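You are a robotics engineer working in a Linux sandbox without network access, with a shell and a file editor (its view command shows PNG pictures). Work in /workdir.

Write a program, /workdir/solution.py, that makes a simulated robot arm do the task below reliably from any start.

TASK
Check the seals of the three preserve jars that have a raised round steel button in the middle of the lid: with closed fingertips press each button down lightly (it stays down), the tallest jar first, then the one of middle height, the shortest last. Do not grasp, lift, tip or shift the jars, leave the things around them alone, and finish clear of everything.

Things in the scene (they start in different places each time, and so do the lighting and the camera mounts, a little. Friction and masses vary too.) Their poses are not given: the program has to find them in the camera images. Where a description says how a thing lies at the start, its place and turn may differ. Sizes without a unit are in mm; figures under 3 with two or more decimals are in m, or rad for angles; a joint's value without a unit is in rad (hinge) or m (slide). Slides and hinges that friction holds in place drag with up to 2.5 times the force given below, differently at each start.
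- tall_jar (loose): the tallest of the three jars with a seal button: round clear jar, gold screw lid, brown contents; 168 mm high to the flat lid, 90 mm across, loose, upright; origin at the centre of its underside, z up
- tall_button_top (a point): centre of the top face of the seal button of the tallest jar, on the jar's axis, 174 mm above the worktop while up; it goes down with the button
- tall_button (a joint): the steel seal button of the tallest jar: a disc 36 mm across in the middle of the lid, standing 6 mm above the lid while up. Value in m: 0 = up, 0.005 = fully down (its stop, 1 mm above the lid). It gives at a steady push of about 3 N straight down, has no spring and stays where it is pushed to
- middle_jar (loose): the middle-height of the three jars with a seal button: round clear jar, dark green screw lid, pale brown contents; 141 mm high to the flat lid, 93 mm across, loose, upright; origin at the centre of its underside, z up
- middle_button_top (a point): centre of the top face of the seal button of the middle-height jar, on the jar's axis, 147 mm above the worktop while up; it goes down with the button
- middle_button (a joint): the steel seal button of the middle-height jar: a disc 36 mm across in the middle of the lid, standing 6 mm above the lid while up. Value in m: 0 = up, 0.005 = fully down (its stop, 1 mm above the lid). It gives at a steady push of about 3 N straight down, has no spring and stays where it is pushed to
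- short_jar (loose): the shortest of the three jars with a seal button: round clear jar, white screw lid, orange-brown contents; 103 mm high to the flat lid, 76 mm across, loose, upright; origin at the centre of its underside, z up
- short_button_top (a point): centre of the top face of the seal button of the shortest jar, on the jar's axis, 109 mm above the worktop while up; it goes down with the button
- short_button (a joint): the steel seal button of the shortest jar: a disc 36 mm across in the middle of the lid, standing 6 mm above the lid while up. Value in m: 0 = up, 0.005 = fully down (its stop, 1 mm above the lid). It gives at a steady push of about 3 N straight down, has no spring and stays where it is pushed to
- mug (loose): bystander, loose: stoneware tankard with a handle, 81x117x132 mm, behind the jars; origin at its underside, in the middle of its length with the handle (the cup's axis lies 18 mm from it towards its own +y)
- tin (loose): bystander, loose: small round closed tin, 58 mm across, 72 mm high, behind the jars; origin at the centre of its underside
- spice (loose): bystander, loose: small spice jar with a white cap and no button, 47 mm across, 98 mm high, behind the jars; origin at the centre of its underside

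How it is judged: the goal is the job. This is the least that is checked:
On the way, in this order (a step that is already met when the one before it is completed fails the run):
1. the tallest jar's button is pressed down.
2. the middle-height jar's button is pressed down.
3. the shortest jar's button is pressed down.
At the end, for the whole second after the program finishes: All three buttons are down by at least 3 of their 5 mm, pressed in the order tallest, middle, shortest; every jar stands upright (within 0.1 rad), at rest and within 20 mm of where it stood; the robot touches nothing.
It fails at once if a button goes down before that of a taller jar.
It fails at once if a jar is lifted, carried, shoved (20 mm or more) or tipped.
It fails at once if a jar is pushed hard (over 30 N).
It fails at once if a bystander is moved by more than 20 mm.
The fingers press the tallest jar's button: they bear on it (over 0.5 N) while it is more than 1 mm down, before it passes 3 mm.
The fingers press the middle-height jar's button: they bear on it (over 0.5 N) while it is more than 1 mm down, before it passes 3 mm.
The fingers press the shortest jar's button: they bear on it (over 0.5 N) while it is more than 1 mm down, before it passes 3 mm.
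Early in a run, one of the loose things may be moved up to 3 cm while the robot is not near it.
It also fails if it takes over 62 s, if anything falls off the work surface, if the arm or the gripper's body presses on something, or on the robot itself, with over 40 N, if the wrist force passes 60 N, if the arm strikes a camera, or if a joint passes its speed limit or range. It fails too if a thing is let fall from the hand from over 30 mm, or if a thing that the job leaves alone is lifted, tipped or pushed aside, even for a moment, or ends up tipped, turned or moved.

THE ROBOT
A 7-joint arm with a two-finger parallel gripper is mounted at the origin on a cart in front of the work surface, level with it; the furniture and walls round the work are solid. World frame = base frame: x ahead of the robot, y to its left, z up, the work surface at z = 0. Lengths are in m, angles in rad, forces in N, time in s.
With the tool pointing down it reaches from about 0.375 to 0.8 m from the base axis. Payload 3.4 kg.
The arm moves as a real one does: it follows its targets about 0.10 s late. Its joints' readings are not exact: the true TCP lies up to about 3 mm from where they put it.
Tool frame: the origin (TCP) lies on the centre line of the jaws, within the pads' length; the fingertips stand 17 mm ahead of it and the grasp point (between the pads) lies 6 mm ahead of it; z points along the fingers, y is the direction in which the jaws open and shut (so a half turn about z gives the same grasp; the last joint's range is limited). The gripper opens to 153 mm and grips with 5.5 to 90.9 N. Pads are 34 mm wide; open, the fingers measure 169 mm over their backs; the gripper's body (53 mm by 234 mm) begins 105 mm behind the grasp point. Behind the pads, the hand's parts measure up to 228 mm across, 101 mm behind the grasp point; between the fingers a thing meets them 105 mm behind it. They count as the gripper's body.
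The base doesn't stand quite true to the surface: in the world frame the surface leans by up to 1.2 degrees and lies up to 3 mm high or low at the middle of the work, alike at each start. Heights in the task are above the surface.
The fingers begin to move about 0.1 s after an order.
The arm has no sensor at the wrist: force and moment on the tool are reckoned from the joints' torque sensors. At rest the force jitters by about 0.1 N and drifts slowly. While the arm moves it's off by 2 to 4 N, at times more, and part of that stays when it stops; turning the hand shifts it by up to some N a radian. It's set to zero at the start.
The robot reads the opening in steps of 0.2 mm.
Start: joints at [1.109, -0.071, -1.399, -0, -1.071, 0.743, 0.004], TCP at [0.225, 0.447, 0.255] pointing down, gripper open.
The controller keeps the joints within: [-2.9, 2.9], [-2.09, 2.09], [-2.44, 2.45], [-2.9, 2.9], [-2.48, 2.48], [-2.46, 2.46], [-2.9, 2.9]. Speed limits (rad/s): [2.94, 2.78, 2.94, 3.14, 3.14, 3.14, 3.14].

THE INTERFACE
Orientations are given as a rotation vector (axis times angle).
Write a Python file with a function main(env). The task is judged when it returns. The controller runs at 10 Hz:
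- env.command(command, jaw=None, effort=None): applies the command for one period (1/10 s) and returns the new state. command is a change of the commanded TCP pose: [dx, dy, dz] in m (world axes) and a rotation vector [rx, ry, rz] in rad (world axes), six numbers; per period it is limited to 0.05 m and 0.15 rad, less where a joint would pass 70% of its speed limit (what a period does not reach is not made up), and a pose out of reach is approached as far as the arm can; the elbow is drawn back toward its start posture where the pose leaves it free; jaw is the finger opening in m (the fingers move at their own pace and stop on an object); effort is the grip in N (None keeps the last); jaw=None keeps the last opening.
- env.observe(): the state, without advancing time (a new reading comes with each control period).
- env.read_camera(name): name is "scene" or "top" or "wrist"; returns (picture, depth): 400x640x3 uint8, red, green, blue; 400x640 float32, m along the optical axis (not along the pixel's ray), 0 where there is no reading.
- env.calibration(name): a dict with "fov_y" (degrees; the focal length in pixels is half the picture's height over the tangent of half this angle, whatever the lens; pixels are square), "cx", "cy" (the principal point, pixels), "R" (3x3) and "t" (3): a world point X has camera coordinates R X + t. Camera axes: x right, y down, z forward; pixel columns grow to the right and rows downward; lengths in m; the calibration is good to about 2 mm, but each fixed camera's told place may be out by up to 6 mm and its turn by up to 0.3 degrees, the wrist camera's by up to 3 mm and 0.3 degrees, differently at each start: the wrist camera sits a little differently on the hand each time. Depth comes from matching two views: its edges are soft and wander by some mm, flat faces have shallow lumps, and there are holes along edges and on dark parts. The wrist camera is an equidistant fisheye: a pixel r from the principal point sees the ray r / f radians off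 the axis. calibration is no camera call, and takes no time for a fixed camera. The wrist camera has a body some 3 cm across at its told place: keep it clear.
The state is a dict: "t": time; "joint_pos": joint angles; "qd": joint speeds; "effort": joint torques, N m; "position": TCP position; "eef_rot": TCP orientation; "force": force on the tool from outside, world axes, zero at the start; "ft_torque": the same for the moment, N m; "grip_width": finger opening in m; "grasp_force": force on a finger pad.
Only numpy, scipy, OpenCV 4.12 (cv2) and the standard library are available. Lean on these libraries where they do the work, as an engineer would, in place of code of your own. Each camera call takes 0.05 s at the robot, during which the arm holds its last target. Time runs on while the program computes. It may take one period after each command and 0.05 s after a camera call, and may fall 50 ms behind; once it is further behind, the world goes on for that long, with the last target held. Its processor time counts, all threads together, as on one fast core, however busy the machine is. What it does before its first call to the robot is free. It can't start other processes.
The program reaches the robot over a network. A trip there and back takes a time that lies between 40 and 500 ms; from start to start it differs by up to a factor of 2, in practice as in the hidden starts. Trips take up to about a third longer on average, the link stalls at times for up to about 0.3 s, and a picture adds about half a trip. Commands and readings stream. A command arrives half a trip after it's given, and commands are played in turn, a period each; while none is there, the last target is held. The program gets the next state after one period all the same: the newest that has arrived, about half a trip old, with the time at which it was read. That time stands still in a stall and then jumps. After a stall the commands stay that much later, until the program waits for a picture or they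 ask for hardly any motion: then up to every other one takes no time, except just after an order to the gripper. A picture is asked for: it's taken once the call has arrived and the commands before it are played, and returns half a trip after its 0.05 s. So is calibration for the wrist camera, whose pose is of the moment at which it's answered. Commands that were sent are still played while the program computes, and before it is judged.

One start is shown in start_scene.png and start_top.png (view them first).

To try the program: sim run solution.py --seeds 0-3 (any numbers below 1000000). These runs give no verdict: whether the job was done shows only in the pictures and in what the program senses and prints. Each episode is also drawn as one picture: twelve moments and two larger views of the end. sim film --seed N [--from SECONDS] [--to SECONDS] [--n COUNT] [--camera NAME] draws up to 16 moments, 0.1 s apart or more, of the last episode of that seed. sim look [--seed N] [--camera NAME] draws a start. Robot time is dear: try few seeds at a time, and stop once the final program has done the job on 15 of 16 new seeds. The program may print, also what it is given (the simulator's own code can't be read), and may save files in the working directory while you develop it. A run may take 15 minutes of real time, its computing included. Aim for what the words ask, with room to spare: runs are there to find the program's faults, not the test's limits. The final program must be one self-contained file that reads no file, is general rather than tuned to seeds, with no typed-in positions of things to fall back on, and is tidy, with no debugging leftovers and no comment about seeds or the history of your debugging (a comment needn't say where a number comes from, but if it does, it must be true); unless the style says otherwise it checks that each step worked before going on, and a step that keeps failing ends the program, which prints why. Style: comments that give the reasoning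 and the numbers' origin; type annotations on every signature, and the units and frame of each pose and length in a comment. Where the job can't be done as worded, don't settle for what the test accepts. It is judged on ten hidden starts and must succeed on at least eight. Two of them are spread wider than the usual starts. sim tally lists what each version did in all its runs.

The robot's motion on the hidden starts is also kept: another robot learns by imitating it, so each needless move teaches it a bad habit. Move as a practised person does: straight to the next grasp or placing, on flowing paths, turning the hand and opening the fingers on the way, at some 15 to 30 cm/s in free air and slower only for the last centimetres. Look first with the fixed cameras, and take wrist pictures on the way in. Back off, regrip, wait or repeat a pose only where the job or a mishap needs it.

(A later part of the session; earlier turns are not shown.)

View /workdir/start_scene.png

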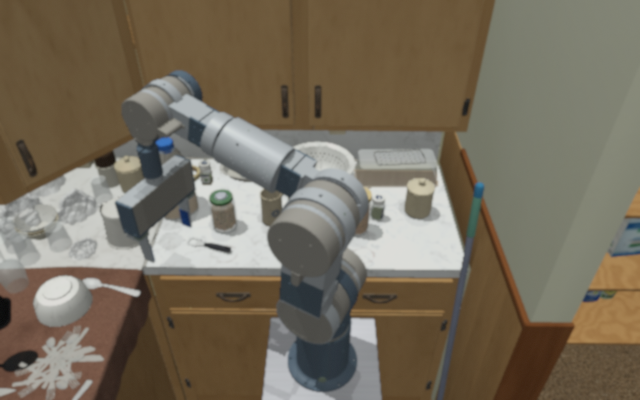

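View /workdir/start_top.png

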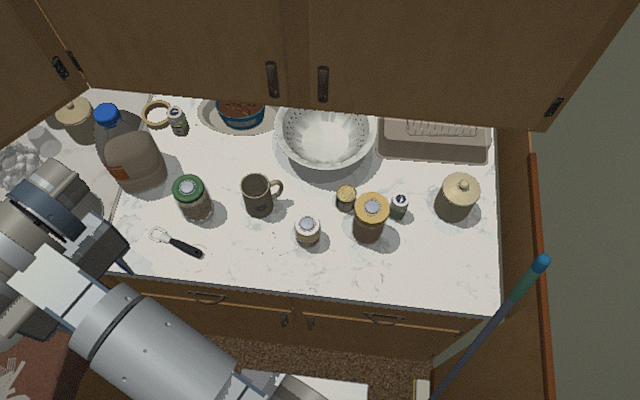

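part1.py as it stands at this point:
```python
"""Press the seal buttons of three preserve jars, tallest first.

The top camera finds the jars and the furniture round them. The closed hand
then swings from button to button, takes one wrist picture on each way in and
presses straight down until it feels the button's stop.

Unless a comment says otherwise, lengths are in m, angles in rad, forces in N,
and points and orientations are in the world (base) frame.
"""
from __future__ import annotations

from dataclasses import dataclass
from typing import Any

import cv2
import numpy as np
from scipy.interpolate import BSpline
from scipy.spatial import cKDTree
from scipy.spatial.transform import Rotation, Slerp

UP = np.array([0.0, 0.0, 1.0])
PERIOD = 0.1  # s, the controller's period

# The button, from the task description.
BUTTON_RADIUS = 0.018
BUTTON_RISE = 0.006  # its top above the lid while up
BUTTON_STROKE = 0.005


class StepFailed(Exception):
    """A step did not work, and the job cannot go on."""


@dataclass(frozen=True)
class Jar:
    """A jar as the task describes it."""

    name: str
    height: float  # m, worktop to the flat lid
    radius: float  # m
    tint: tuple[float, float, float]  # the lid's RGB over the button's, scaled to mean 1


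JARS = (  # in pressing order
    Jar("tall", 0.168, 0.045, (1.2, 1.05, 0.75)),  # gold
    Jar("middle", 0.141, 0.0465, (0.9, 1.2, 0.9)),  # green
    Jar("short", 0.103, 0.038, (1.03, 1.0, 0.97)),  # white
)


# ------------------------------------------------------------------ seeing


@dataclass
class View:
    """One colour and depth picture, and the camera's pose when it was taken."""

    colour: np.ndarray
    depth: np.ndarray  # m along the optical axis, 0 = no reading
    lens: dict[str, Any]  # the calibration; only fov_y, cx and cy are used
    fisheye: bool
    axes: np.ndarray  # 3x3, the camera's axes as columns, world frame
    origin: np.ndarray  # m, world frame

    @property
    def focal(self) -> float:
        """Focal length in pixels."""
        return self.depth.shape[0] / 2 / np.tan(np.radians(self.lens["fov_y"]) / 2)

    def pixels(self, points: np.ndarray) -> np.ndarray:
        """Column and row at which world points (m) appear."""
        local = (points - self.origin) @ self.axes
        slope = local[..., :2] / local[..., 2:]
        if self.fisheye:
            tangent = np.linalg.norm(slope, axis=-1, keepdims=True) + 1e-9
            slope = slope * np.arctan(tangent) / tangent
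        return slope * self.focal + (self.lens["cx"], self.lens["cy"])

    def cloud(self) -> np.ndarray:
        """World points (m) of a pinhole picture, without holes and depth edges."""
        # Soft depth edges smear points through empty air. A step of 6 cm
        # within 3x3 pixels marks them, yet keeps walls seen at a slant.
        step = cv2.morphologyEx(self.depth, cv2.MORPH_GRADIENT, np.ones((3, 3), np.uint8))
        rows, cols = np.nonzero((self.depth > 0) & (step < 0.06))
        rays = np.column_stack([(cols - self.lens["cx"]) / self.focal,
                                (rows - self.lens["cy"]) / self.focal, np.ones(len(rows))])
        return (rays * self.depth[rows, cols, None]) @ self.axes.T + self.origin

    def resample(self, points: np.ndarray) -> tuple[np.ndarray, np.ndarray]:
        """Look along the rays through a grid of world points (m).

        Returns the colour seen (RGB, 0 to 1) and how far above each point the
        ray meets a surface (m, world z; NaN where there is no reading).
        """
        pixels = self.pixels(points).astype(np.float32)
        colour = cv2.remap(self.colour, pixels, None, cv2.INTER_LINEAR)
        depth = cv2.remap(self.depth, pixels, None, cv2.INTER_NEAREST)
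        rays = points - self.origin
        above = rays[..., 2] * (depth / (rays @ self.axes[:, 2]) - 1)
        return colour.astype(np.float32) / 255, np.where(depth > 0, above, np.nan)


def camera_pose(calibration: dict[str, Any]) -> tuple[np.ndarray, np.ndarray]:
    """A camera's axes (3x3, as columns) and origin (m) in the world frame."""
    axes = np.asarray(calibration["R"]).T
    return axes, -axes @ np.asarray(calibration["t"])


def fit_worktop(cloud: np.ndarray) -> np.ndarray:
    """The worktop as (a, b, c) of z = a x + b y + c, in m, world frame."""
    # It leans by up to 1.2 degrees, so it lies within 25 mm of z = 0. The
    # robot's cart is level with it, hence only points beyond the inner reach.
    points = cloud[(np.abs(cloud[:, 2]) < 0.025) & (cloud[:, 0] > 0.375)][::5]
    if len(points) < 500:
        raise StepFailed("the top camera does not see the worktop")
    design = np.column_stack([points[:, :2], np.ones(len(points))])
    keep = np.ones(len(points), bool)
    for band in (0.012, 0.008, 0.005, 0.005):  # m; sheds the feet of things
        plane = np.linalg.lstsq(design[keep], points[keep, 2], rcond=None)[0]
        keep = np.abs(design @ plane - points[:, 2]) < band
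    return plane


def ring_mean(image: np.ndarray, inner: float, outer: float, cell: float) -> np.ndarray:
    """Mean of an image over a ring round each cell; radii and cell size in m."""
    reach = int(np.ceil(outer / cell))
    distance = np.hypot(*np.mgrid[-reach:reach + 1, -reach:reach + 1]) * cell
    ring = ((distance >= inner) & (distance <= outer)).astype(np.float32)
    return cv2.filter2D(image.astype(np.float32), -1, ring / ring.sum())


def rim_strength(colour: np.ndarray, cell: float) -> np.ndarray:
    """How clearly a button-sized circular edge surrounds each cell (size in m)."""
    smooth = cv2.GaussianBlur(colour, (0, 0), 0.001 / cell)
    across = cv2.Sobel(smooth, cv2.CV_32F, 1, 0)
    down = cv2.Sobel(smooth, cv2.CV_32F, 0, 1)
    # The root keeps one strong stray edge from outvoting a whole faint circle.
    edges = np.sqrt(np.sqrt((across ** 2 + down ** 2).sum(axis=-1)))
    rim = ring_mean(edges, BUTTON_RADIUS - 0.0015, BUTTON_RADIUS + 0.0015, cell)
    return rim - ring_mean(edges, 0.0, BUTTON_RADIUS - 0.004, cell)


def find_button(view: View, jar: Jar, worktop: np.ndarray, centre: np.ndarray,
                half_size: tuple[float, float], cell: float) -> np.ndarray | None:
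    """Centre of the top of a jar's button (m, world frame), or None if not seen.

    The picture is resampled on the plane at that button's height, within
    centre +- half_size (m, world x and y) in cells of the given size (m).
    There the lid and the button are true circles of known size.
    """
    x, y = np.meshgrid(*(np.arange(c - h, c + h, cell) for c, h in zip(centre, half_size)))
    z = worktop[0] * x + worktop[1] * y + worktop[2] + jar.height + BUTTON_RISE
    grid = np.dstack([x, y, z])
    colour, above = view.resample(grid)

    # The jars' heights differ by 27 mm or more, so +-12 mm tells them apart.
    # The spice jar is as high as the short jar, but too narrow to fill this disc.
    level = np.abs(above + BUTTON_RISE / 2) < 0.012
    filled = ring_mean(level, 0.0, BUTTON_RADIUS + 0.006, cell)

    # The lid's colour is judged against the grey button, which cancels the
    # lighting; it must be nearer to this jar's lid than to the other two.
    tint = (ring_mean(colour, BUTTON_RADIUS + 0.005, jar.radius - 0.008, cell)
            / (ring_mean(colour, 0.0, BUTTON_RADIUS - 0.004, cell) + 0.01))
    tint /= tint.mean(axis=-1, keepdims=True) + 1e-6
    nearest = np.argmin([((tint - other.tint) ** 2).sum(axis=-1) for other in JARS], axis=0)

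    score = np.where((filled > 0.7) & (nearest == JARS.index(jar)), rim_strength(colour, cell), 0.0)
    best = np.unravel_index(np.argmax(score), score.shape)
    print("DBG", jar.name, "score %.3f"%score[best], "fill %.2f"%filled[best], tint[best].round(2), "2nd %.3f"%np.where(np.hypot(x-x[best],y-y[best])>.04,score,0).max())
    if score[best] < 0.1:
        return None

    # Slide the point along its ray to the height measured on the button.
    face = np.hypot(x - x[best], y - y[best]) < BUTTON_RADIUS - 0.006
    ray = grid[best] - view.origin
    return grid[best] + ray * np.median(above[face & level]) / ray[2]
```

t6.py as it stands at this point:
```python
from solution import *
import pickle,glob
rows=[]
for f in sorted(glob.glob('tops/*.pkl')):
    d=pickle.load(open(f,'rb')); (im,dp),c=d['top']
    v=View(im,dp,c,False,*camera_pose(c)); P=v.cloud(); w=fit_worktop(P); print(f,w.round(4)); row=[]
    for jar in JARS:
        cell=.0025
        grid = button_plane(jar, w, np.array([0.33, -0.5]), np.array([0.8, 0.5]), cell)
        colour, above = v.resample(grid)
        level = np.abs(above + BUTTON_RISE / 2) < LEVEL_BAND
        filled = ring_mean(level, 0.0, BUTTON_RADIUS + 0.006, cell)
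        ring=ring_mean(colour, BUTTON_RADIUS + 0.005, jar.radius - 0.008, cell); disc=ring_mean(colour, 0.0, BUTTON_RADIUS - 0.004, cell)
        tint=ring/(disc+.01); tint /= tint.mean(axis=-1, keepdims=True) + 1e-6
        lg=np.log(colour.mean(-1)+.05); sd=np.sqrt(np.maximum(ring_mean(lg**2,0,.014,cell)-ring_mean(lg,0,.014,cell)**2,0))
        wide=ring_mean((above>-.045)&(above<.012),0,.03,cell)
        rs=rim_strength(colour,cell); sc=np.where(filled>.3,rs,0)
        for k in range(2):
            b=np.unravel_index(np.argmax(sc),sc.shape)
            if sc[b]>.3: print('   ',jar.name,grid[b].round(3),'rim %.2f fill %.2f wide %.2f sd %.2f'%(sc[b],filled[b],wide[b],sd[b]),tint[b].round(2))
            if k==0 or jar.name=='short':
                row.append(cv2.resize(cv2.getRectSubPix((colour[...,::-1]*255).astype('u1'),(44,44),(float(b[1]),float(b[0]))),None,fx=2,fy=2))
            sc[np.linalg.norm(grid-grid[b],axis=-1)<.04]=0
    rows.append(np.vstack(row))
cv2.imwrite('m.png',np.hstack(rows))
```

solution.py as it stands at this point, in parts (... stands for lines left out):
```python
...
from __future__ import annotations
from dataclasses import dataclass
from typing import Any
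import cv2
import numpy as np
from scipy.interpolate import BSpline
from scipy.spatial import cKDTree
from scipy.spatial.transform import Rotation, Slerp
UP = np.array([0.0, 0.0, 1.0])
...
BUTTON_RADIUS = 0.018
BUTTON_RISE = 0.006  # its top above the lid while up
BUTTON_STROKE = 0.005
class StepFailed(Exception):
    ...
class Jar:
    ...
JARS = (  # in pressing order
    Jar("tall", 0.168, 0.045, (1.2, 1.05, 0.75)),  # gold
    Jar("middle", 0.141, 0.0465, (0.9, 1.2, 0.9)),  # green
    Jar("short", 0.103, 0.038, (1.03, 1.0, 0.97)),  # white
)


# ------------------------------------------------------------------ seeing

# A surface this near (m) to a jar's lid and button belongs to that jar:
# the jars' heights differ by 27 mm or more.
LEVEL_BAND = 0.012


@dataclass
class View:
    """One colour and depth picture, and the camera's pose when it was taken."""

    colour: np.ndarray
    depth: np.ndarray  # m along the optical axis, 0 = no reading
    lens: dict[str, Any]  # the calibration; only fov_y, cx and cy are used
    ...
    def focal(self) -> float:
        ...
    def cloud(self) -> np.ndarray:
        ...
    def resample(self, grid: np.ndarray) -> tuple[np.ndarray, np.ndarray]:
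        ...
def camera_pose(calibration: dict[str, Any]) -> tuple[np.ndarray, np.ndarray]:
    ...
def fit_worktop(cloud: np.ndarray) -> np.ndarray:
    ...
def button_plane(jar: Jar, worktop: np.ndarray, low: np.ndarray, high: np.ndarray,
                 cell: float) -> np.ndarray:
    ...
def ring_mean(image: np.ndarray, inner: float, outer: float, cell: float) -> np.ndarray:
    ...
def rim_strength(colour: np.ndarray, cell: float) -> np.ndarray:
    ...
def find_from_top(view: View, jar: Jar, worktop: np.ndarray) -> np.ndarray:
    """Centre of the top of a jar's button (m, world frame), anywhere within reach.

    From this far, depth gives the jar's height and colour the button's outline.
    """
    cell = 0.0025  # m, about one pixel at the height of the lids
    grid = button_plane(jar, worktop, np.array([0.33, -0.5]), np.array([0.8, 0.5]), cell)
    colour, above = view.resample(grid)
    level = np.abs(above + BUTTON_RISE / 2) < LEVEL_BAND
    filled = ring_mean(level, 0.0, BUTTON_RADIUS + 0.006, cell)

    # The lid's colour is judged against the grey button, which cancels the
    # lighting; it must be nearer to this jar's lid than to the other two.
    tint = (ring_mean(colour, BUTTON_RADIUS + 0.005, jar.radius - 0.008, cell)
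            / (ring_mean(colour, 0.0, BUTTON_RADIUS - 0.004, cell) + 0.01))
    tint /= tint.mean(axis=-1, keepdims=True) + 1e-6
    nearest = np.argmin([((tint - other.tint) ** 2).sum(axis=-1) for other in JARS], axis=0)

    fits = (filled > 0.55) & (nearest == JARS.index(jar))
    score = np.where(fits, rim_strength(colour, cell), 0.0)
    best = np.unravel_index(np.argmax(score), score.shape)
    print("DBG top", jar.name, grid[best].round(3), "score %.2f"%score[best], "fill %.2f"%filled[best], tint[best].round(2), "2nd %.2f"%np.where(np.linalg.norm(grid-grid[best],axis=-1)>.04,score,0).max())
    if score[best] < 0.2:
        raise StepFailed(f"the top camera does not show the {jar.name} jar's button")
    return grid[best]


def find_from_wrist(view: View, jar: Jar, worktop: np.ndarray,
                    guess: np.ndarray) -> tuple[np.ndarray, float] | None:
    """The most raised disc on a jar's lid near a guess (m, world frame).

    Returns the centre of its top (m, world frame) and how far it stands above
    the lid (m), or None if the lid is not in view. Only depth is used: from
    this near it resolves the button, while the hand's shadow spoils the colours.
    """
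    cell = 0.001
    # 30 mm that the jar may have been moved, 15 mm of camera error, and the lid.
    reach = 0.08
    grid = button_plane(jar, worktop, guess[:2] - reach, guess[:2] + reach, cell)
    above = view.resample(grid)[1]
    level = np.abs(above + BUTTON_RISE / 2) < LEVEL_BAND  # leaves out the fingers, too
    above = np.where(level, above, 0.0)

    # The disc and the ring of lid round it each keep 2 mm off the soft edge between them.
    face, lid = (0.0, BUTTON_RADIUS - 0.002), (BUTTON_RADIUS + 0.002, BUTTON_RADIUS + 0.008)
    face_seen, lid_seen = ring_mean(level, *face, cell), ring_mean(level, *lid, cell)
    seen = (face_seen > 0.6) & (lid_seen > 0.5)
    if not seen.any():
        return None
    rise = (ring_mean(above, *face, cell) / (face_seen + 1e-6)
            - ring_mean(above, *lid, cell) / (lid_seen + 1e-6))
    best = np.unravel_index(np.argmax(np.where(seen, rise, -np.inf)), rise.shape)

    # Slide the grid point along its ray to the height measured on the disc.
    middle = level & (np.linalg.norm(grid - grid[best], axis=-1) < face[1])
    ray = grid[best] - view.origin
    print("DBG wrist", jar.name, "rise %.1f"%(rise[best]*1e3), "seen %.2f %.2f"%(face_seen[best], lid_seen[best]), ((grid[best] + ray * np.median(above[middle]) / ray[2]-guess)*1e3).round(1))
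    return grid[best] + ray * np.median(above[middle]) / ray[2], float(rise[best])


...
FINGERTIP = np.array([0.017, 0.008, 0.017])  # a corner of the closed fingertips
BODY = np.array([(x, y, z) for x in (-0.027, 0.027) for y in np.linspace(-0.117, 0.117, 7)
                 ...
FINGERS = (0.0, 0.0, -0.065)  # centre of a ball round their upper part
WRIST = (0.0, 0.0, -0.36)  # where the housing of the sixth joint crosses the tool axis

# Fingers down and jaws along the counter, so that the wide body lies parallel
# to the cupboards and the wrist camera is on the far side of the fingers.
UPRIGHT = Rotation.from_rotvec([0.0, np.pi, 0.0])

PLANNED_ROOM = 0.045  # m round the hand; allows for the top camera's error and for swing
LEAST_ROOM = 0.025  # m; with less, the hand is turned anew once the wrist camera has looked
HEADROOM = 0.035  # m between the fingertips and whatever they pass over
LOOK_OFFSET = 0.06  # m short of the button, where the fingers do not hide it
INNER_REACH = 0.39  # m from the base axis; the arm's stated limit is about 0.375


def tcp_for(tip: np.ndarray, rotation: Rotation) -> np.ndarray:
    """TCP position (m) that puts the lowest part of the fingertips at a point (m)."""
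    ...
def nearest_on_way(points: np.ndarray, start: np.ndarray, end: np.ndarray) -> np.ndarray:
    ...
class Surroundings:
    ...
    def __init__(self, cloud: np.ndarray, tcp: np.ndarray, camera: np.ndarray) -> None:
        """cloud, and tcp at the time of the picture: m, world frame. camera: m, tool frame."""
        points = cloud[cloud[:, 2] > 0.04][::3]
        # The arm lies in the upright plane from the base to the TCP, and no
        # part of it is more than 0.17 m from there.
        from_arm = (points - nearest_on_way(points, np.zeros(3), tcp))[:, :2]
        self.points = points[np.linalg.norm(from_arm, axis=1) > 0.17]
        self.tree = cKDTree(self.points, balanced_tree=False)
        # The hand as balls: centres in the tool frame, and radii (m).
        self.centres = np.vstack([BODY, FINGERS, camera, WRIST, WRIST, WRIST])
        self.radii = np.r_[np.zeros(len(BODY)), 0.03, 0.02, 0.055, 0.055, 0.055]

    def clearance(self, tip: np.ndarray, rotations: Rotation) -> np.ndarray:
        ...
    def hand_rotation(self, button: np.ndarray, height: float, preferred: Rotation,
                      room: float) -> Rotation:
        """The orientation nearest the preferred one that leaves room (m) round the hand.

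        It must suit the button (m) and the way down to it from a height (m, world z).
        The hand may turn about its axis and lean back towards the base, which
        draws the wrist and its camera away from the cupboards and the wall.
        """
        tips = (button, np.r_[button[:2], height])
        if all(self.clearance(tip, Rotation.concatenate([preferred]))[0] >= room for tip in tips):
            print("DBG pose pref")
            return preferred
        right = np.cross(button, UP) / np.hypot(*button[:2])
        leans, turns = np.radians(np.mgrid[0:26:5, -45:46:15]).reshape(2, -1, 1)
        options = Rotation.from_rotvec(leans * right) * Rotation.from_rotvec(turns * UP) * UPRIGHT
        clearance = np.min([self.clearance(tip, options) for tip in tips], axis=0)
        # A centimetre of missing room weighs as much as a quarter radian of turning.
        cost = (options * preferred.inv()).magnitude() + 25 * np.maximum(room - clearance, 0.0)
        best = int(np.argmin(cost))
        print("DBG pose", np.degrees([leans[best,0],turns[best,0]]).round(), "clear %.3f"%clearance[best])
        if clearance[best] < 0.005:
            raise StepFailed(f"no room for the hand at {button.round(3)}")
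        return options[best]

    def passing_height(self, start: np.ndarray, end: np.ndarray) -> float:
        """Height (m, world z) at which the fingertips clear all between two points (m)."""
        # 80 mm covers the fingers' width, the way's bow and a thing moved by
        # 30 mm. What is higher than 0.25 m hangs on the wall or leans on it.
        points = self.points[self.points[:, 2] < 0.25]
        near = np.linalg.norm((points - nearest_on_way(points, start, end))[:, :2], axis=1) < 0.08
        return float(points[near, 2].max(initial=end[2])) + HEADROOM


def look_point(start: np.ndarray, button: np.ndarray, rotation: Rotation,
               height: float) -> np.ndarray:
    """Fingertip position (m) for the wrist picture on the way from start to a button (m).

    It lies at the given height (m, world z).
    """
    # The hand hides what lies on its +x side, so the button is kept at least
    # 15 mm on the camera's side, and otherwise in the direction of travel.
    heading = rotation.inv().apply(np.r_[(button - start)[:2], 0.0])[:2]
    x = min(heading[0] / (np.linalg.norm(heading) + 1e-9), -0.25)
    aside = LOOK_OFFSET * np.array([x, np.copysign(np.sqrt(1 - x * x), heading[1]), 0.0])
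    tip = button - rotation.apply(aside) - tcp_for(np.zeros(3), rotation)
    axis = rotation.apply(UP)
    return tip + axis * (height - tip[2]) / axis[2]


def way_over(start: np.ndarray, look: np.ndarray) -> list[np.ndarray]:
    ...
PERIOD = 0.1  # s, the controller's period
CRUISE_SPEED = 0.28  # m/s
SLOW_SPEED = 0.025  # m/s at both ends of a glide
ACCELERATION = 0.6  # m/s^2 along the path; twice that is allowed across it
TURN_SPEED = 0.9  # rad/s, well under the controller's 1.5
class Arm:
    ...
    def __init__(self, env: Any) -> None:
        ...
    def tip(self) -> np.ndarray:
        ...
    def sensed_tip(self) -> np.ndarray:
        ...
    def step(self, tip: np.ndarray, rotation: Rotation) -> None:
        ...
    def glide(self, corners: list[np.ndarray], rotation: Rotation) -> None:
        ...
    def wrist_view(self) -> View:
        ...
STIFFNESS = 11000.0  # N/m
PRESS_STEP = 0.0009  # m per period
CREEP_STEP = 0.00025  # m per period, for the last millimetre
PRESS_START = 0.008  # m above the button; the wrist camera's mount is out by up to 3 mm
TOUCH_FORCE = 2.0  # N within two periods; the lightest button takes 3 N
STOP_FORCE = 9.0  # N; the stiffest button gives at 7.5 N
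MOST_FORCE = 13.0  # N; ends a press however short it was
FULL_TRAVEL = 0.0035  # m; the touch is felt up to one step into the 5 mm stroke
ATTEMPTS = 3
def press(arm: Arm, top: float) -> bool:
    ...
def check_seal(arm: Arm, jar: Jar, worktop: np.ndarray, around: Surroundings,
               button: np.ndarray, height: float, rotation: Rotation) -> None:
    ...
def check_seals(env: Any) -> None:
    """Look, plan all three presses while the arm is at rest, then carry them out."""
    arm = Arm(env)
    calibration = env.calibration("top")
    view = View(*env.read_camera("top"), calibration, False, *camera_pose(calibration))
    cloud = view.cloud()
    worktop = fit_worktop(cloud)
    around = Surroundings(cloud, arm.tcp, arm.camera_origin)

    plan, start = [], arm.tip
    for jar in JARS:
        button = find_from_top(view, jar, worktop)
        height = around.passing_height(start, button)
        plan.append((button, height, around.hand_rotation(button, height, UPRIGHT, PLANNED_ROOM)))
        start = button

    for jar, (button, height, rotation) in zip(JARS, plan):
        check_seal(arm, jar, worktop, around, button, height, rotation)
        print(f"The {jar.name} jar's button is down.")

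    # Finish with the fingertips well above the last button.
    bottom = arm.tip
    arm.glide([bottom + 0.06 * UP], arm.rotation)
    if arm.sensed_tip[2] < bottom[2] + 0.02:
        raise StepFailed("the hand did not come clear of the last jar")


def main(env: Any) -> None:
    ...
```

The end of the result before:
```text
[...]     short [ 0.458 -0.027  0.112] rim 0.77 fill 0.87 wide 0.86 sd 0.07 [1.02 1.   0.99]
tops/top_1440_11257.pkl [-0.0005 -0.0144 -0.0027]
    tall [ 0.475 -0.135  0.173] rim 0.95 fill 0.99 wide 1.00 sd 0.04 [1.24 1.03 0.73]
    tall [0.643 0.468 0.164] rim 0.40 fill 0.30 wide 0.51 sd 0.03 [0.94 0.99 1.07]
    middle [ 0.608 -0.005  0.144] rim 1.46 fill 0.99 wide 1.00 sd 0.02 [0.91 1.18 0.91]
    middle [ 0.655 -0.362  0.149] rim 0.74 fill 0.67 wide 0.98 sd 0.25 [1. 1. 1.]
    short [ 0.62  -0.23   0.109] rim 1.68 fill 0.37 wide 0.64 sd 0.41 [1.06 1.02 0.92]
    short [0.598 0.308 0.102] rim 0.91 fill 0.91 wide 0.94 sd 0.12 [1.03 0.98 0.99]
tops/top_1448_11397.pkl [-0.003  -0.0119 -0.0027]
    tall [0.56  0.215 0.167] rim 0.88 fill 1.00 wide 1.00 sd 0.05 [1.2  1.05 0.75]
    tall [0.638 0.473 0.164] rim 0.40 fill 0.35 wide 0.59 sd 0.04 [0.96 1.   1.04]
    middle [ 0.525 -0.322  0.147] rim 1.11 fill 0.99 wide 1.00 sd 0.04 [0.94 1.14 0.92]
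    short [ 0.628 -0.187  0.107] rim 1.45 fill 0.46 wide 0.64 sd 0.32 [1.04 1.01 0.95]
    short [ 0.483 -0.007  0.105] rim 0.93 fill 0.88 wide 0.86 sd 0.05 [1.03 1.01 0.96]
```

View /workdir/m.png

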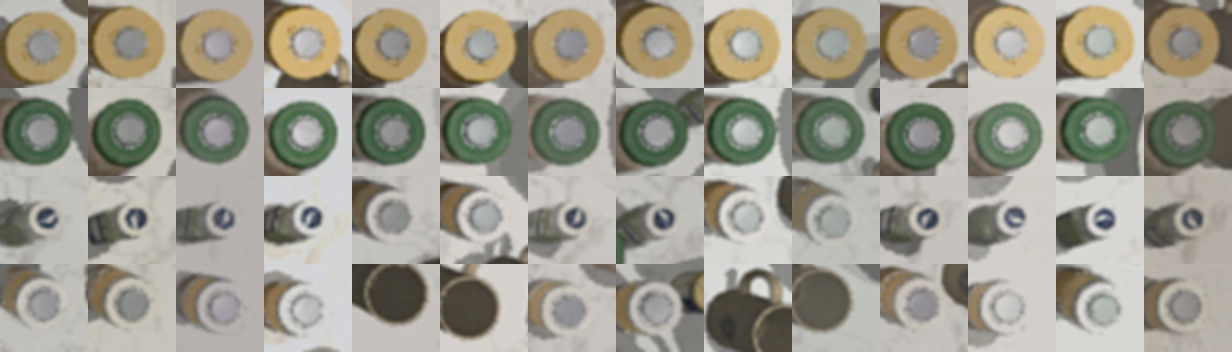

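```bash
cd /workdir; python3 - <<'E'
s=open('solution.py').read()
def rep(a,b):
    global s
    assert s.count(a)==1,a
    s=s.replace(a,b)
rep('''
# A surface this near (m) to a jar's lid and button belongs to that jar:
# the jars' heights differ by 27 mm or more.
LEVEL_BAND = 0.012

''','\n')
rep('''    level = np.abs(above + BUTTON_RISE / 2) < LEVEL_BAND
    filled = ring_mean(level, 0.0, BUTTON_RADIUS + 0.006, cell)

''','''
    # The jars' heights differ by 27 mm or more, so +-12 mm tells them apart.
    # Depth edges wander by up to 10 mm here; only the lid's middle is asked for.
    level = np.abs(above + BUTTON_RISE / 2) < 0.012
    filled = ring_mean(level, 0.0, BUTTON_RADIUS + 0.006, cell)

    # The button is bright all over, unlike the two other round things at the
    # short jar's height: the spice jar's printed cap and the inside of the mug.
    face = (0.0, BUTTON_RADIUS - 0.004)
    grey = colour.mean(axis=-1)
    mean = ring_mean(grey, *face, cell)
    spread = np.sqrt(np.maximum(ring_mean(grey ** 2, *face, cell) - mean ** 2, 0.0))
    bright = np.clip((mean - spread) / np.median(grey), 0.0, 1.0)

''')
rep("(ring_mean(colour, 0.0, BUTTON_RADIUS - 0.004, cell) + 0.01)","(ring_mean(colour, *face, cell) + 0.01)")
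rep('''    fits = (filled > 0.55) & (nearest == JARS.index(jar))
    score = np.where(fits, rim_strength(colour, cell), 0.0)
''','''    score = np.clip(rim_strength(colour, cell), 0.0, 1.0) * filled ** 2 * bright
    score[nearest != JARS.index(jar)] = 0.0
''')
rep("score[best] < 0.2","score[best] < 0.12")
rep('''    # 30 mm that the jar may have been moved, 15 mm of camera error, and the lid.
    reach = 0.08
    grid = button_plane(jar, worktop, guess[:2] - reach, guess[:2] + reach, cell)
    above = view.resample(grid)[1]
    level = np.abs(above + BUTTON_RISE / 2) < LEVEL_BAND  # leaves out the fingers, too
    above = np.where(level, above, 0.0)
''','''    grid = button_plane(jar, worktop, guess[:2] - 0.08, guess[:2] + 0.08, cell)
    above = view.resample(grid)[1]
    # The jar may have been moved by 30 mm, and the top camera is out by up to
    # 15 mm sideways and 10 mm in height. No other jar's button can be this near.
    near = np.linalg.norm(grid - guess, axis=-1) < 0.05
    on_lid = near & (np.abs(above + BUTTON_RISE) < 0.018)
    if not on_lid.any():
        return None
    level = np.abs(above - np.median(above[on_lid])) < 0.01  # leaves out the fingers, too
    above = np.where(level, above, 0.0)
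''')
rep("seen = (face_seen","seen = near & (face_seen")
a=s.index("\n    def passing_height"); b=s.index("\n\ndef look_point")
s=s[:a]+s[b:]
rep('''        self.points = points[np.linalg.norm(from_arm, axis=1) > 0.17]
        self.tree = cKDTree(self.points, balanced_tree=False)
''','''        self.tree = cKDTree(points[np.linalg.norm(from_arm, axis=1) > 0.17], balanced_tree=False)
''')
rep("HEADROOM = 0.035  # m between the fingertips and whatever they pass over","HEADROOM = 0.04  # m that the fingertips travel above the tall jar, the highest thing they pass")
rep("np.mgrid[0:26:5,","np.mgrid[0:36:5,")
a=s.index("    plan, start = [], arm.tip"); b=s.index("        check_seal(arm, jar")
s=s[:a]+'''    buttons = [find_from_top(view, jar, worktop) for jar in JARS]
    height = buttons[0][2] + HEADROOM
    rotations = [around.hand_rotation(button, height, UPRIGHT, PLANNED_ROOM) for button in buttons]

    for jar, button, rotation in zip(JARS, buttons, rotations):
'''+s[b:]
open('solution.py','w').write(s)
E
cat > t7.py <<'E'
from solution import *
import pickle,glob,time
for f in sorted(glob.glob('tops/*.pkl')):
    d=pickle.load(open(f,'rb')); (im,dp),c=d['top']; t=time.time()
    v=View(im,dp,c,False,*camera_pose(c)); P=v.cloud(); w=fit_worktop(P)
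    S=Surroundings(P,d['s']['position'],np.array([-.0665,-.0015,-.19]))
    B=[find_from_top(v,j,w) for j in JARS]
    for b in B: S.hand_rotation(b,B[0][2]+.04,UPRIGHT,.045)
    print(time.time()-t)
E
python3 t7.py
```

```text
DBG top tall [ 0.518 -0.237  0.175] score 0.70 fill 1.00 [1.23 1.06 0.72] 2nd 0.01
DBG top middle [0.578 0.038 0.145] score 0.79 fill 0.99 [0.91 1.19 0.9 ] 2nd 0.00
DBG top short [0.47  0.235 0.105] score 0.59 fill 0.94 [1.03 1.01 0.96] 2nd 0.09
DBG pose pref
DBG pose [15.  0.] clear 0.045
DBG pose pref
0.20857763290405273
DBG top tall [0.493 0.07  0.168] score 0.67 fill 1.00 [1.24 1.05 0.71] 2nd 0.00
DBG top middle [ 0.48  -0.36   0.145] score 0.74 fill 1.00 [0.92 1.17 0.9 ] 2nd 0.00
DBG top short [0.565 0.295 0.101] score 0.53 fill 0.94 [1.04 1.   0.95] 2nd 0.13
DBG pose pref
DBG pose [25. 15.] clear 0.042
DBG pose [5. 0.] clear 0.045
0.2645082473754883
DBG top tall [ 0.465 -0.165  0.173] score 0.79 fill 1.00 [1.19 1.07 0.75] 2nd 0.00
DBG top middle [0.48 0.23 0.14] score 0.88 fill 0.99 [0.92 1.17 0.9 ] 2nd 0.00
DBG top short [0.48  0.105 0.104] score 0.59 fill 0.99 [1.02 1.02 0.96] 2nd 0.05
DBG pose pref
DBG pose pref
DBG pose [0. 0.] clear 0.043
0.18877649307250977
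DBG top tall [0.585 0.173 0.169] score 0.87 fill 0.99 [1.24 1.06 0.7 ] 2nd 0.00
DBG top middle [ 0.43  -0.287  0.147] score 0.88 fill 0.99 [0.91 1.21 0.88] 2nd 0.00
DBG top short [0.523 0.048 0.105] score 0.63 fill 0.98 [1.   1.01 0.99] 2nd 0.04
DBG pose [15.  0.] clear 0.045
DBG pose [0. 0.] clear 0.044
DBG pose pref
0.290661096572876
DBG top tall [ 0.428 -0.22   0.17 ] score 0.70 fill 1.00 [1.22 1.05 0.73] 2nd 0.00
DBG top middle [0.55  0.063 0.14 ] score 0.74 fill 0.99 [0.89 1.2  0.9 ] 2nd 0.00
DBG top short [0.548 0.185 0.101] score 0.46 fill 0.94 [1.03 0.99 0.98] 2nd 0.05
DBG pose pref
DBG pose [0. 0.] clear 0.044
DBG pose pref
0.23789381980895996
DBG top tall [ 0.51  -0.332  0.177] score 0.76 fill 0.98 [1.24 1.05 0.72] 2nd 0.00
DBG top middle [ 0.58  -0.01   0.146] score 0.82 fill 0.99 [0.92 1.19 0.89] 2nd 0.00
DBG top short [0.598 0.143 0.107] score 0.48 fill 0.88 [1.04 0.99 0.97] 2nd 0.08
DBG pose [10.  0.] clear 0.045
DBG pose [10.  0.] clear 0.045
DBG pose [20.  0.] clear 0.045
0.3301105499267578
DBG top tall [ 0.495 -0.225  0.175] score 0.56 fill 0.98 [1.22 1.05 0.72] 2nd 0.00
DBG top middle [0.57  0.043 0.146] score 0.65 fill 0.96 [0.96 1.13 0.91] 2nd 0.00
DBG top short [0.48  0.128 0.108] score 0.45 fill 0.95 [1.04 1.02 0.94] 2nd 0.06
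DBG pose pref
DBG pose [10.  0.] clear 0.045
DBG pose pref
0.20458412170410156
DBG top tall [0.538 0.278 0.161] score 0.96 fill 0.98 [1.23 1.06 0.72] 2nd 0.01
DBG top middle [ 0.52  -0.177  0.141] score 0.99 fill 1.00 [0.91 1.19 0.9 ] 2nd 0.00
DBG top short [ 0.533 -0.037  0.101] score 0.53 fill 0.89 [1.03 1.01 0.96] 2nd 0.07
DBG pose [0. 0.] clear 0.043
DBG pose pref
DBG pose pref
0.22031736373901367
DBG top tall [ 0.445 -0.177  0.164] score 0.88 fill 0.98 [1.24 1.04 0.72] 2nd 0.00
DBG top middle [0.573 0.04  0.136] score 0.85 fill 0.98 [0.91 1.18 0.9 ] 2nd 0.00
DBG top short [0.53  0.198 0.096] score 0.68 fill 0.94 [1.04 0.99 0.98] 2nd 0.04
DBG pose [0. 0.] clear 0.044
DBG pose [10.  0.] clear 0.044
DBG pose pref
0.26753902435302734
DBG top tall [ 0.643 -0.102  0.175] score 0.82 fill 1.00 [1.22 1.03 0.75] 2nd 0.00
DBG top middle [0.503 0.048 0.146] score 0.90 fill 1.00 [0.95 1.13 0.93] 2nd 0.00
DBG top short [0.585 0.268 0.106] score 0.39 fill 0.84 [1.04 0.99 0.98] 2nd 0.07
DBG pose [25.  0.] clear 0.045
DBG pose pref
DBG pose [10.  0.] clear 0.045
0.25213146209716797
DBG top tall [0.533 0.09  0.172] score 0.59 fill 0.98 [1.23 1.06 0.71] 2nd 0.00
DBG top middle [ 0.45  -0.237  0.15 ] score 0.77 fill 1.00 [0.91 1.2  0.89] 2nd 0.00
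DBG top short [0.533 0.218 0.106] score 0.47 fill 0.91 [1.03 1.02 0.95] 2nd 0.06
DBG pose pref
DBG pose pref
DBG pose [0. 0.] clear 0.043
0.19963836669921875
DBG top tall [0.445 0.223 0.175] score 0.84 fill 1.00 [1.2  1.05 0.75] 2nd 0.00
DBG top middle [ 0.423 -0.262  0.153] score 0.95 fill 1.00 [0.93 1.15 0.92] 2nd 0.00
DBG top short [ 0.45  -0.03   0.112] score 0.65 fill 1.00 [1.01 1.   0.99] 2nd 0.09
DBG pose pref
DBG pose pref
DBG pose pref
0.16869878768920898
DBG top tall [ 0.475 -0.135  0.173] score 0.80 fill 0.99 [1.24 1.03 0.73] 2nd 0.00
DBG top middle [ 0.608 -0.005  0.144] score 0.84 fill 0.99 [0.91 1.18 0.91] 2nd 0.00
DBG top short [0.6   0.305 0.102] score 0.55 fill 0.97 [1.03 0.98 0.99] 2nd 0.07
DBG pose pref
DBG pose [20.  0.] clear 0.045
DBG pose [15.  0.] clear 0.045
0.24027371406555176
DBG top tall [0.56  0.215 0.167] score 0.69 fill 1.00 [1.2  1.05 0.75] 2nd 0.00
DBG top middle [ 0.523 -0.322  0.147] score 0.78 fill 0.99 [0.94 1.15 0.91] 2nd 0.00
DBG top short [ 0.48  -0.012  0.105] score 0.59 fill 0.92 [1.03 1.01 0.96] 2nd 0.11
DBG pose pref
DBG pose [5. 0.] clear 0.045
DBG pose pref
0.23775959014892578
```

```bash
cd /workdir; cat > wrap.py <<'E'

_main=main
def main(env):
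    import pickle,os,time
    class W:
        def __init__(s): s.L=[]; s.P=[]
        def command(s,c,**k):
            r=env.command(c,**k); s.L.append((np.array(c),r)); return r
        def observe(s): return env.observe()
        def calibration(s,n):
            c=env.calibration(n); s.P.append((n,'cal',c)); return c
        def read_camera(s,n):
            r=env.read_camera(n); s.P.append((n,len(s.L),r)); return r
    w=W(); _main(w)
    pickle.dump((w.L,w.P),open(f'run_{int(time.time())}_{os.getpid()}.pkl','wb'))
E
cat solution.py wrap.py > dev.py; sim run dev.py --seeds 1,13
```

```text
seed 1: ran (22.03 s, 0.25 s of it while the program computed)
  peaks (forces smoothed over 0.04 s; joint_speed as a share of its limit): {'wrist_N': 12.05, 'joint_speed': 0.28}
  printed:
    DBG top tall [0.493 0.068 0.168] score 0.65 fill 1.00 [1.24 1.05 0.71] 2nd 0.00
    DBG top middle [ 0.48  -0.36   0.145] score 0.74 fill 0.99 [0.92 1.17 0.9 ] 2nd 0.00
    DBG top short [0.57  0.29  0.101] score 0.50 fill 0.90 [1.04 1.   0.95] 2nd 0.07
    DBG pose pref
    DBG pose [25. 15.] clear 0.041
    DBG pose [5. 0.] clear 0.044
    DBG view t 2.60 [-0.5  0.4  0.6] [ 3.  -4.3 -0.4]
    DBG wrist tall rise 5.3 seen 1.00 1.00 [ 1.3 -3.4  2.9]
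    DBG pose pref
    DBG   3.29 cmd 8.0 obs 22.8 f 0.9 
    DBG   3.40 cmd 5.6 obs 12.8 f 1.1 
    DBG   3.50 cmd 3.9 obs 7.0 f -0.6 
    DBG   3.60 cmd 2.7 obs 5.0 f -0.3 
    DBG   3.70 cmd 1.8 obs 4.7 f -0.8 
    DBG   3.80 cmd 0.9 obs 4.1 f -1.3 
    DBG   3.88 cmd 0.0 obs 3.3 f -0.8 
    DBG   4.00 cmd -0.0 obs 2.1 f -0.4 
    DBG   4.10 cmd -0.9 obs 1.2 f -1.1 
    DBG   4.20 cmd -1.8 obs 0.8 f -0.7 
    DBG   4.30 cmd -2.2 obs 0.0 f -0.5 
    DBG   4.40 cmd -3.0 obs -1.0 f -1.1 
    DBG   4.50 cmd -3.9 obs -1.7 f 0.4 
    DBG   4.60 cmd -4.7 obs -2.1 f 2.7 T
    DBG   4.70 cmd -5.1 obs -2.9 f 3.0 T
    DBG   4.80 cmd -5.9 obs -3.9 f 3.5 T
    DBG   4.89 cmd -6.8 obs -4.5 f 4.3 T
    DBG   5.00 cmd -7.1 obs -5.2 f 4.1 T
    DBG   5.10 cmd -7.2 obs -6.0 f 4.4 T
    DBG   5.19 cmd -7.5 obs -6.5 f 5.0 T
    DBG   5.30 cmd -7.7 obs -6.6 f 5.0 T
    DBG   5.39 cmd -8.0 obs -6.7 f 5.2 T
    DBG   5.49 cmd -8.2 obs -6.9 f 9.5 T
    DBG press touch -2.1 travel 4.8 load 10.6
    The tall jar's button is down.
    DBG view t 7.49 [-1.  -0.6  2.6] [-1.4 -5.1  0. ]
    DBG wrist middle rise 5.1 seen 1.00 1.00 [-2.8 -4.1  3.5]
    DBG pose pref
    DBG   8.39 cmd 8.0 obs 22.3 f 0.6 
    DBG   8.49 cmd 5.6 obs 11.6 f 1.1 
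    DBG   8.58 cmd 3.9 obs 6.8 f 0.6 
    DBG   8.69 cmd 2.7 obs 6.0 f 1.3 
    DBG   8.79 cmd 1.8 obs 6.3 f 1.2 
    DBG   8.89 cmd 0.9 obs 5.6 f 1.9 
    DBG   8.99 cmd 0.0 obs 3.7 f 0.8 
    DBG   9.09 cmd -0.0 obs 2.0 f 0.8 
    DBG   9.18 cmd -0.9 obs 0.9 f 1.5 
    DBG   9.29 cmd -1.8 obs 0.5 f 1.8 
    DBG   9.39 cmd -2.5 obs 0.0 f 1.7 
    DBG   9.49 cmd -3.0 obs -0.9 f 1.5 
    DBG   9.59 cmd -3.9 obs -1.8 f 3.8 T
    DBG   9.69 cmd -4.8 obs -2.0 f 6.5 T
    DBG   9.79 cmd -5.0 obs -2.2 f 9.2 T
    DBG   9.88 cmd -5.2 obs -2.7 f 8.8 T
    DBG   9.99 cmd -5.7 obs -3.2 f 8.3 T
    DBG   10.07 cmd -6.2 obs -3.4 f 8.6 T
    DBG   10.19 cmd -6.4 obs -3.7 f 8.8 T
    DBG   10.29 cmd -6.7 obs -4.2 f 8.4 T
    DBG   10.39 cmd -6.8 obs -4.5 f 8.6 T
    DBG   10.49 cmd -6.8 obs -4.8 f 9.0 T
    DBG   10.59 cmd -7.0 obs -4.9 f 8.7 T
    DBG   10.69 cmd -7.1 obs -5.0 f 8.6 T
    DBG   10.79 cmd -7.1 obs -5.1 f 8.8 T
    DBG   10.88 cmd -7.2 obs -5.2 f 8.8 T
    DBG   10.99 cmd -7.3 obs -5.3 f 8.6 T
    DBG   11.08 cmd -7.4 obs -5.4 f 8.7 T
    DBG   11.19 cmd -7.5 obs -5.5 f 8.6 T
    DBG   11.29 cmd -7.6 obs -5.6 f 8.4 T
    DBG   11.39 cmd -7.7 obs -5.7 f 8.5 T
    DBG   11.49 cmd -7.8 obs -5.8 f 8.5 T
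    DBG   11.59 cmd -7.9 obs -5.8 f 8.6 T
    DBG   11.68 cmd -8.0 obs -5.9 f 8.4 T
    DBG   11.79 cmd -8.0 obs -6.0 f 8.2 T
    DBG   11.88 cmd -8.1 obs -6.1 f 8.2 T
    DBG   11.99 cmd -8.2 obs -6.1 f 8.3 T
    DBG   12.09 cmd -8.2 obs -6.2 f 8.4 T
    DBG   12.19 cmd -8.4 obs -6.3 f 8.3 T
    DBG   12.29 cmd -8.4 obs -6.3 f 8.5 T
    DBG   12.39 cmd -8.5 obs -6.4 f 8.4 T
    DBG   12.49 cmd -8.6 obs -6.5 f 8.7 T
    DBG   12.57 cmd -8.6 obs -6.5 f 8.9 T
    DBG   12.69 cmd -8.7 obs -6.7 f 9.0 T
    DBG   12.79 cmd -8.8 obs -6.8 f 9.0 T
    DBG   12.89 cmd -8.9 obs -6.8 f 9.0 T
    DBG   12.99 cmd -9.0 obs -6.9 f 9.0 T
    DBG   13.09 cmd -9.1 obs -7.1 f 9.0 T
    DBG   13.19 cmd -9.3 obs -7.1 f 9.0 T
    DBG   13.29 cmd -9.3 obs -7.2 f 9.3 T
    DBG   13.38 cmd -9.4 obs -7.3 f 10.3 T
    DBG   13.49 cmd -9.6 obs -7.3 f 10.2 T
    DBG   13.59 cmd -9.7 obs -7.3 f 10.6 T
    DBG press touch -1.8 travel 5.5 load 9.1
    The middle jar's button is down.
    DBG view t 16.49 [ 0.5 -1.1  1.2] [ 0.6  6.7 -0. ]
    DBG wrist short rise 5.6 seen 0.99 0.99 [-0. -6.  0.]
    DBG pose pref
    DBG   17.39 cmd 8.0 obs 21.4 f -0.9 
    DBG   17.48 cmd 5.6 obs 12.3 f -0.2 
    DBG   17.59 cmd 3.9 obs 8.7 f 0.3 
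    DBG   17.69 cmd 2.7 obs 8.2 f -0.4 
    DBG   17.78 cmd 1.8 obs 7.4 f 0.5 
    DBG   17.89 cmd 0.9 obs 5.3 f 0.8 
    DBG   17.99 cmd 0.0 obs 3.3 f 0.5 
    DBG   18.09 cmd -0.0 obs 2.1 f 0.5 
    DBG   18.19 cmd -0.9 obs 1.2 f 1.2 
    DBG   18.29 cmd -1.8 obs 0.7 f 1.0 
    DBG   18.39 cmd -2.3 obs 0.3 f 1.6 
    DBG   18.49 cmd -2.7 obs -0.6 f 1.2 
    DBG   18.59 cmd -3.6 obs -1.2 f 4.6 T
    DBG   18.68 cmd -4.2 obs -1.5 f 4.7 T
    DBG   18.78 cmd -4.5 obs -2.1 f 4.3 T
    DBG   18.89 cmd -5.1 obs -3.1 f 4.6 T
    DBG   18.98 cmd -6.0 obs -3.6 f 4.8 T
    DBG   19.09 cmd -6.1 obs -4.1 f 4.6 T
    DBG   19.18 cmd -6.1 obs -4.8 f 5.0 T
    DBG   19.29 cmd -6.4 obs -5.4 f 4.5 T
    DBG   19.39 cmd -6.6 obs -5.5 f 4.5 T
    DBG   19.49 cmd -6.9 obs -5.6 f 4.7 T
    DBG   19.58 cmd -7.1 obs -5.7 f 4.6 T
    DBG   19.68 cmd -7.4 obs -6.0 f 5.5 T
    DBG   19.79 cmd -7.6 obs -6.0 f 7.6 T
    DBG   19.89 cmd -7.9 obs -6.1 f 8.6 T
    DBG   19.98 cmd -8.1 obs -6.1 f 10.3 T
    DBG press touch -1.2 travel 4.9 load 9.1
    The short jar's button is down.
seed 13: ran (18.87 s, 0.23 s of it while the program computed)
  peaks (forces smoothed over 0.04 s; joint_speed as a share of its limit): {'wrist_N': 13.88, 'joint_speed': 0.22}
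  printed:
    DBG top tall [ 0.643 -0.102  0.175] score 0.79 fill 0.99 [1.22 1.03 0.75] 2nd 0.00
    DBG top middle [0.503 0.045 0.146] score 0.89 fill 0.99 [0.94 1.13 0.93] 2nd 0.00
    DBG top short [0.585 0.268 0.106] score 0.49 fill 0.94 [1.04 0.99 0.97] 2nd 0.06
    DBG pose [25.  0.] clear 0.045
    DBG pose [0. 0.] clear 0.045
    DBG pose [10.  0.] clear 0.045
    DBG view t 3.23 [-1.2  0.   0.2] [ 3.  -4.4 -0.2]
    DBG wrist tall rise 5.1 seen 1.00 1.00 [-5.  -3.9 -3.1]
    DBG pose pref
    DBG   4.02 cmd 8.0 obs 22.8 f 0.9 
    DBG   4.12 cmd 5.6 obs 12.6 f -0.3 
    DBG   4.22 cmd 3.9 obs 6.5 f -0.0 
    DBG   4.33 cmd 2.7 obs 5.0 f 1.6 
    DBG   4.42 cmd 1.8 obs 5.5 f 1.3 
    DBG   4.51 cmd 0.9 obs 5.5 f 1.5 
    DBG   4.62 cmd 0.0 obs 3.9 f 0.9 
    DBG   4.72 cmd -0.0 obs 2.2 f 0.2 
    DBG   4.83 cmd -0.8 obs 0.7 f 0.2 
    DBG   4.92 cmd -1.7 obs 0.4 f 0.4 
    DBG   5.02 cmd -2.6 obs 0.1 f 0.5 
    DBG   5.12 cmd -2.9 obs -0.9 f 0.7 
    DBG   5.22 cmd -3.8 obs -2.0 f 0.5 
    DBG   5.33 cmd -4.7 obs -2.6 f 1.9 
    DBG   5.42 cmd -5.6 obs -2.9 f 5.5 T
    DBG   5.53 cmd -5.9 obs -3.4 f 5.6 T
    DBG   5.62 cmd -6.4 obs -4.4 f 6.0 T
    DBG   5.72 cmd -7.3 obs -5.1 f 5.8 T
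    DBG   5.83 cmd -7.9 obs -5.7 f 5.8 T
    DBG   5.92 cmd -7.9 obs -6.5 f 5.7 T
    DBG   6.03 cmd -8.2 obs -7.3 f 5.9 T
    DBG   6.12 cmd -8.4 obs -7.4 f 5.9 T
    DBG   6.22 cmd -8.7 obs -7.4 f 6.2 T
    DBG   6.31 cmd -8.9 obs -7.6 f 6.3 T
    DBG   6.42 cmd -9.2 obs -8.0 f 7.3 T
    DBG   6.53 cmd -9.4 obs -8.0 f 8.3 T
    DBG   6.62 cmd -9.7 obs -8.1 f 8.8 T
    DBG   6.72 cmd -9.9 obs -8.1 f 9.6 T
    DBG press touch -2.9 travel 5.2 load 9.2
    The tall jar's button is down.
    DBG view t 8.16 [ 1.5 -0.5  0.4] [-7.2  3.  -0. ]
    DBG wrist middle rise 5.4 seen 1.00 1.00 [-7.6 -3.4 -2.7]
    DBG pose pref
    DBG   8.95 cmd 8.0 obs 17.9 f -0.2 
    DBG   9.04 cmd 5.6 obs 10.2 f 0.0 
    DBG   9.14 cmd 3.9 obs 7.6 f 1.3 
    DBG   9.26 cmd 2.7 obs 6.8 f 0.3 
    DBG   9.35 cmd 1.8 obs 5.6 f 0.1 
    DBG   9.46 cmd 0.9 obs 3.7 f 0.1 
    DBG   9.55 cmd 0.0 obs 2.5 f 0.3 
    DBG   9.66 cmd -0.5 obs 1.4 f 0.9 
    DBG   9.76 cmd -1.4 obs 0.6 f 1.2 
    DBG   9.86 cmd -2.3 obs -0.0 f 1.6 
    DBG   9.96 cmd -3.0 obs -0.9 f 5.4 T
    DBG   10.06 cmd -3.9 obs -1.5 f 5.2 T
    DBG   10.15 cmd -4.5 obs -2.3 f 5.3 T
    DBG   10.26 cmd -5.3 obs -3.2 f 4.9 T
    DBG   10.36 cmd -5.9 obs -4.0 f 4.9 T
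    DBG   10.46 cmd -5.9 obs -4.7 f 5.0 T
    DBG   10.56 cmd -6.2 obs -5.2 f 5.0 T
    DBG   10.65 cmd -6.4 obs -5.3 f 4.8 T
    DBG   10.75 cmd -6.7 obs -5.5 f 4.7 T
    DBG   10.86 cmd -6.9 obs -5.7 f 4.7 T
    DBG   10.88 cmd -7.2 obs -5.8 f 5.4 T
    DBG   11.05 cmd -7.4 obs -5.9 f 8.9 T
    DBG   11.15 cmd -7.7 obs -5.9 f 10.7 T
    DBG press touch -0.9 travel 5.1 load 9.4
    The middle jar's button is down.
    DBG view t 12.70 [-0.7 -0.   0.5] [1. 5. 0.]
    DBG wrist short rise 5.7 seen 1.00 1.00 [-6. -4. -4.]
    DBG pose pref
    DBG   13.51 cmd 8.0 obs 54.5 f 1.5 
    DBG   13.79 cmd 5.6 obs 20.9 f 0.1 
    DBG   13.90 cmd 3.9 obs 23.0 f 1.6 
    DBG   13.99 cmd 2.7 obs 17.2 f 1.2 
    DBG   14.10 cmd 1.8 obs 8.2 f 0.8 
    DBG   14.20 cmd 0.9 obs 4.6 f 0.5 
    DBG   14.29 cmd 0.0 obs 4.2 f 0.9 
    DBG   14.40 cmd -0.0 obs 3.9 f 0.5 
    DBG   14.49 cmd -0.1 obs 3.0 f -0.3 
    DBG   14.60 cmd -0.1 obs 1.5 f -1.5 
    DBG   14.69 cmd -1.0 obs 0.6 f -1.7 
    DBG   14.80 cmd -1.9 obs 0.4 f -1.3 
    DBG   14.89 cmd -2.6 obs 0.4 f -1.0 
    DBG   14.99 cmd -2.6 obs -0.3 f -0.9 
    DBG   15.10 cmd -3.3 obs -1.3 f 3.9 T
    DBG   15.18 cmd -4.2 obs -1.5 f 5.5 T
    DBG   15.30 cmd -4.5 obs -1.5 f 5.8 T
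    DBG   15.39 cmd -4.5 obs -2.0 f 6.3 T
    DBG   15.49 cmd -5.0 obs -2.8 f 6.5 T
    DBG   15.60 cmd -5.8 obs -3.2 f 6.0 T
    DBG   15.70 cmd -6.2 obs -3.3 f 6.1 T
    DBG   15.80 cmd -6.2 obs -3.7 f 6.1 T
    DBG   15.90 cmd -6.3 obs -4.5 f 6.8 T
    DBG   16.00 cmd -6.5 obs -4.9 f 6.3 T
    DBG   16.10 cmd -6.8 obs -4.9 f 6.3 T
    DBG   16.20 cmd -7.0 obs -5.0 f 6.2 T
    DBG   16.30 cmd -7.1 obs -5.2 f 6.2 T
    DBG   16.39 cmd -7.3 obs -5.4 f 6.6 T
    DBG   16.49 cmd -7.6 obs -5.7 f 6.5 T
    DBG   16.60 cmd -7.8 obs -6.0 f 6.6 T
    DBG   16.70 cmd -8.1 obs -6.2 f 6.7 T
    DBG   16.79 cmd -8.3 obs -6.5 f 6.7 T
    DBG   16.90 cmd -8.6 obs -6.5 f 9.0 T
    DBG press touch -1.3 travel 5.2 load 10.1
    The short jar's button is down.
seed 1 drawn, picture: /workdir/pics/film_17_1.png
seed 13 drawn, picture: /workdir/pics/film_17_13.png
2 run
```

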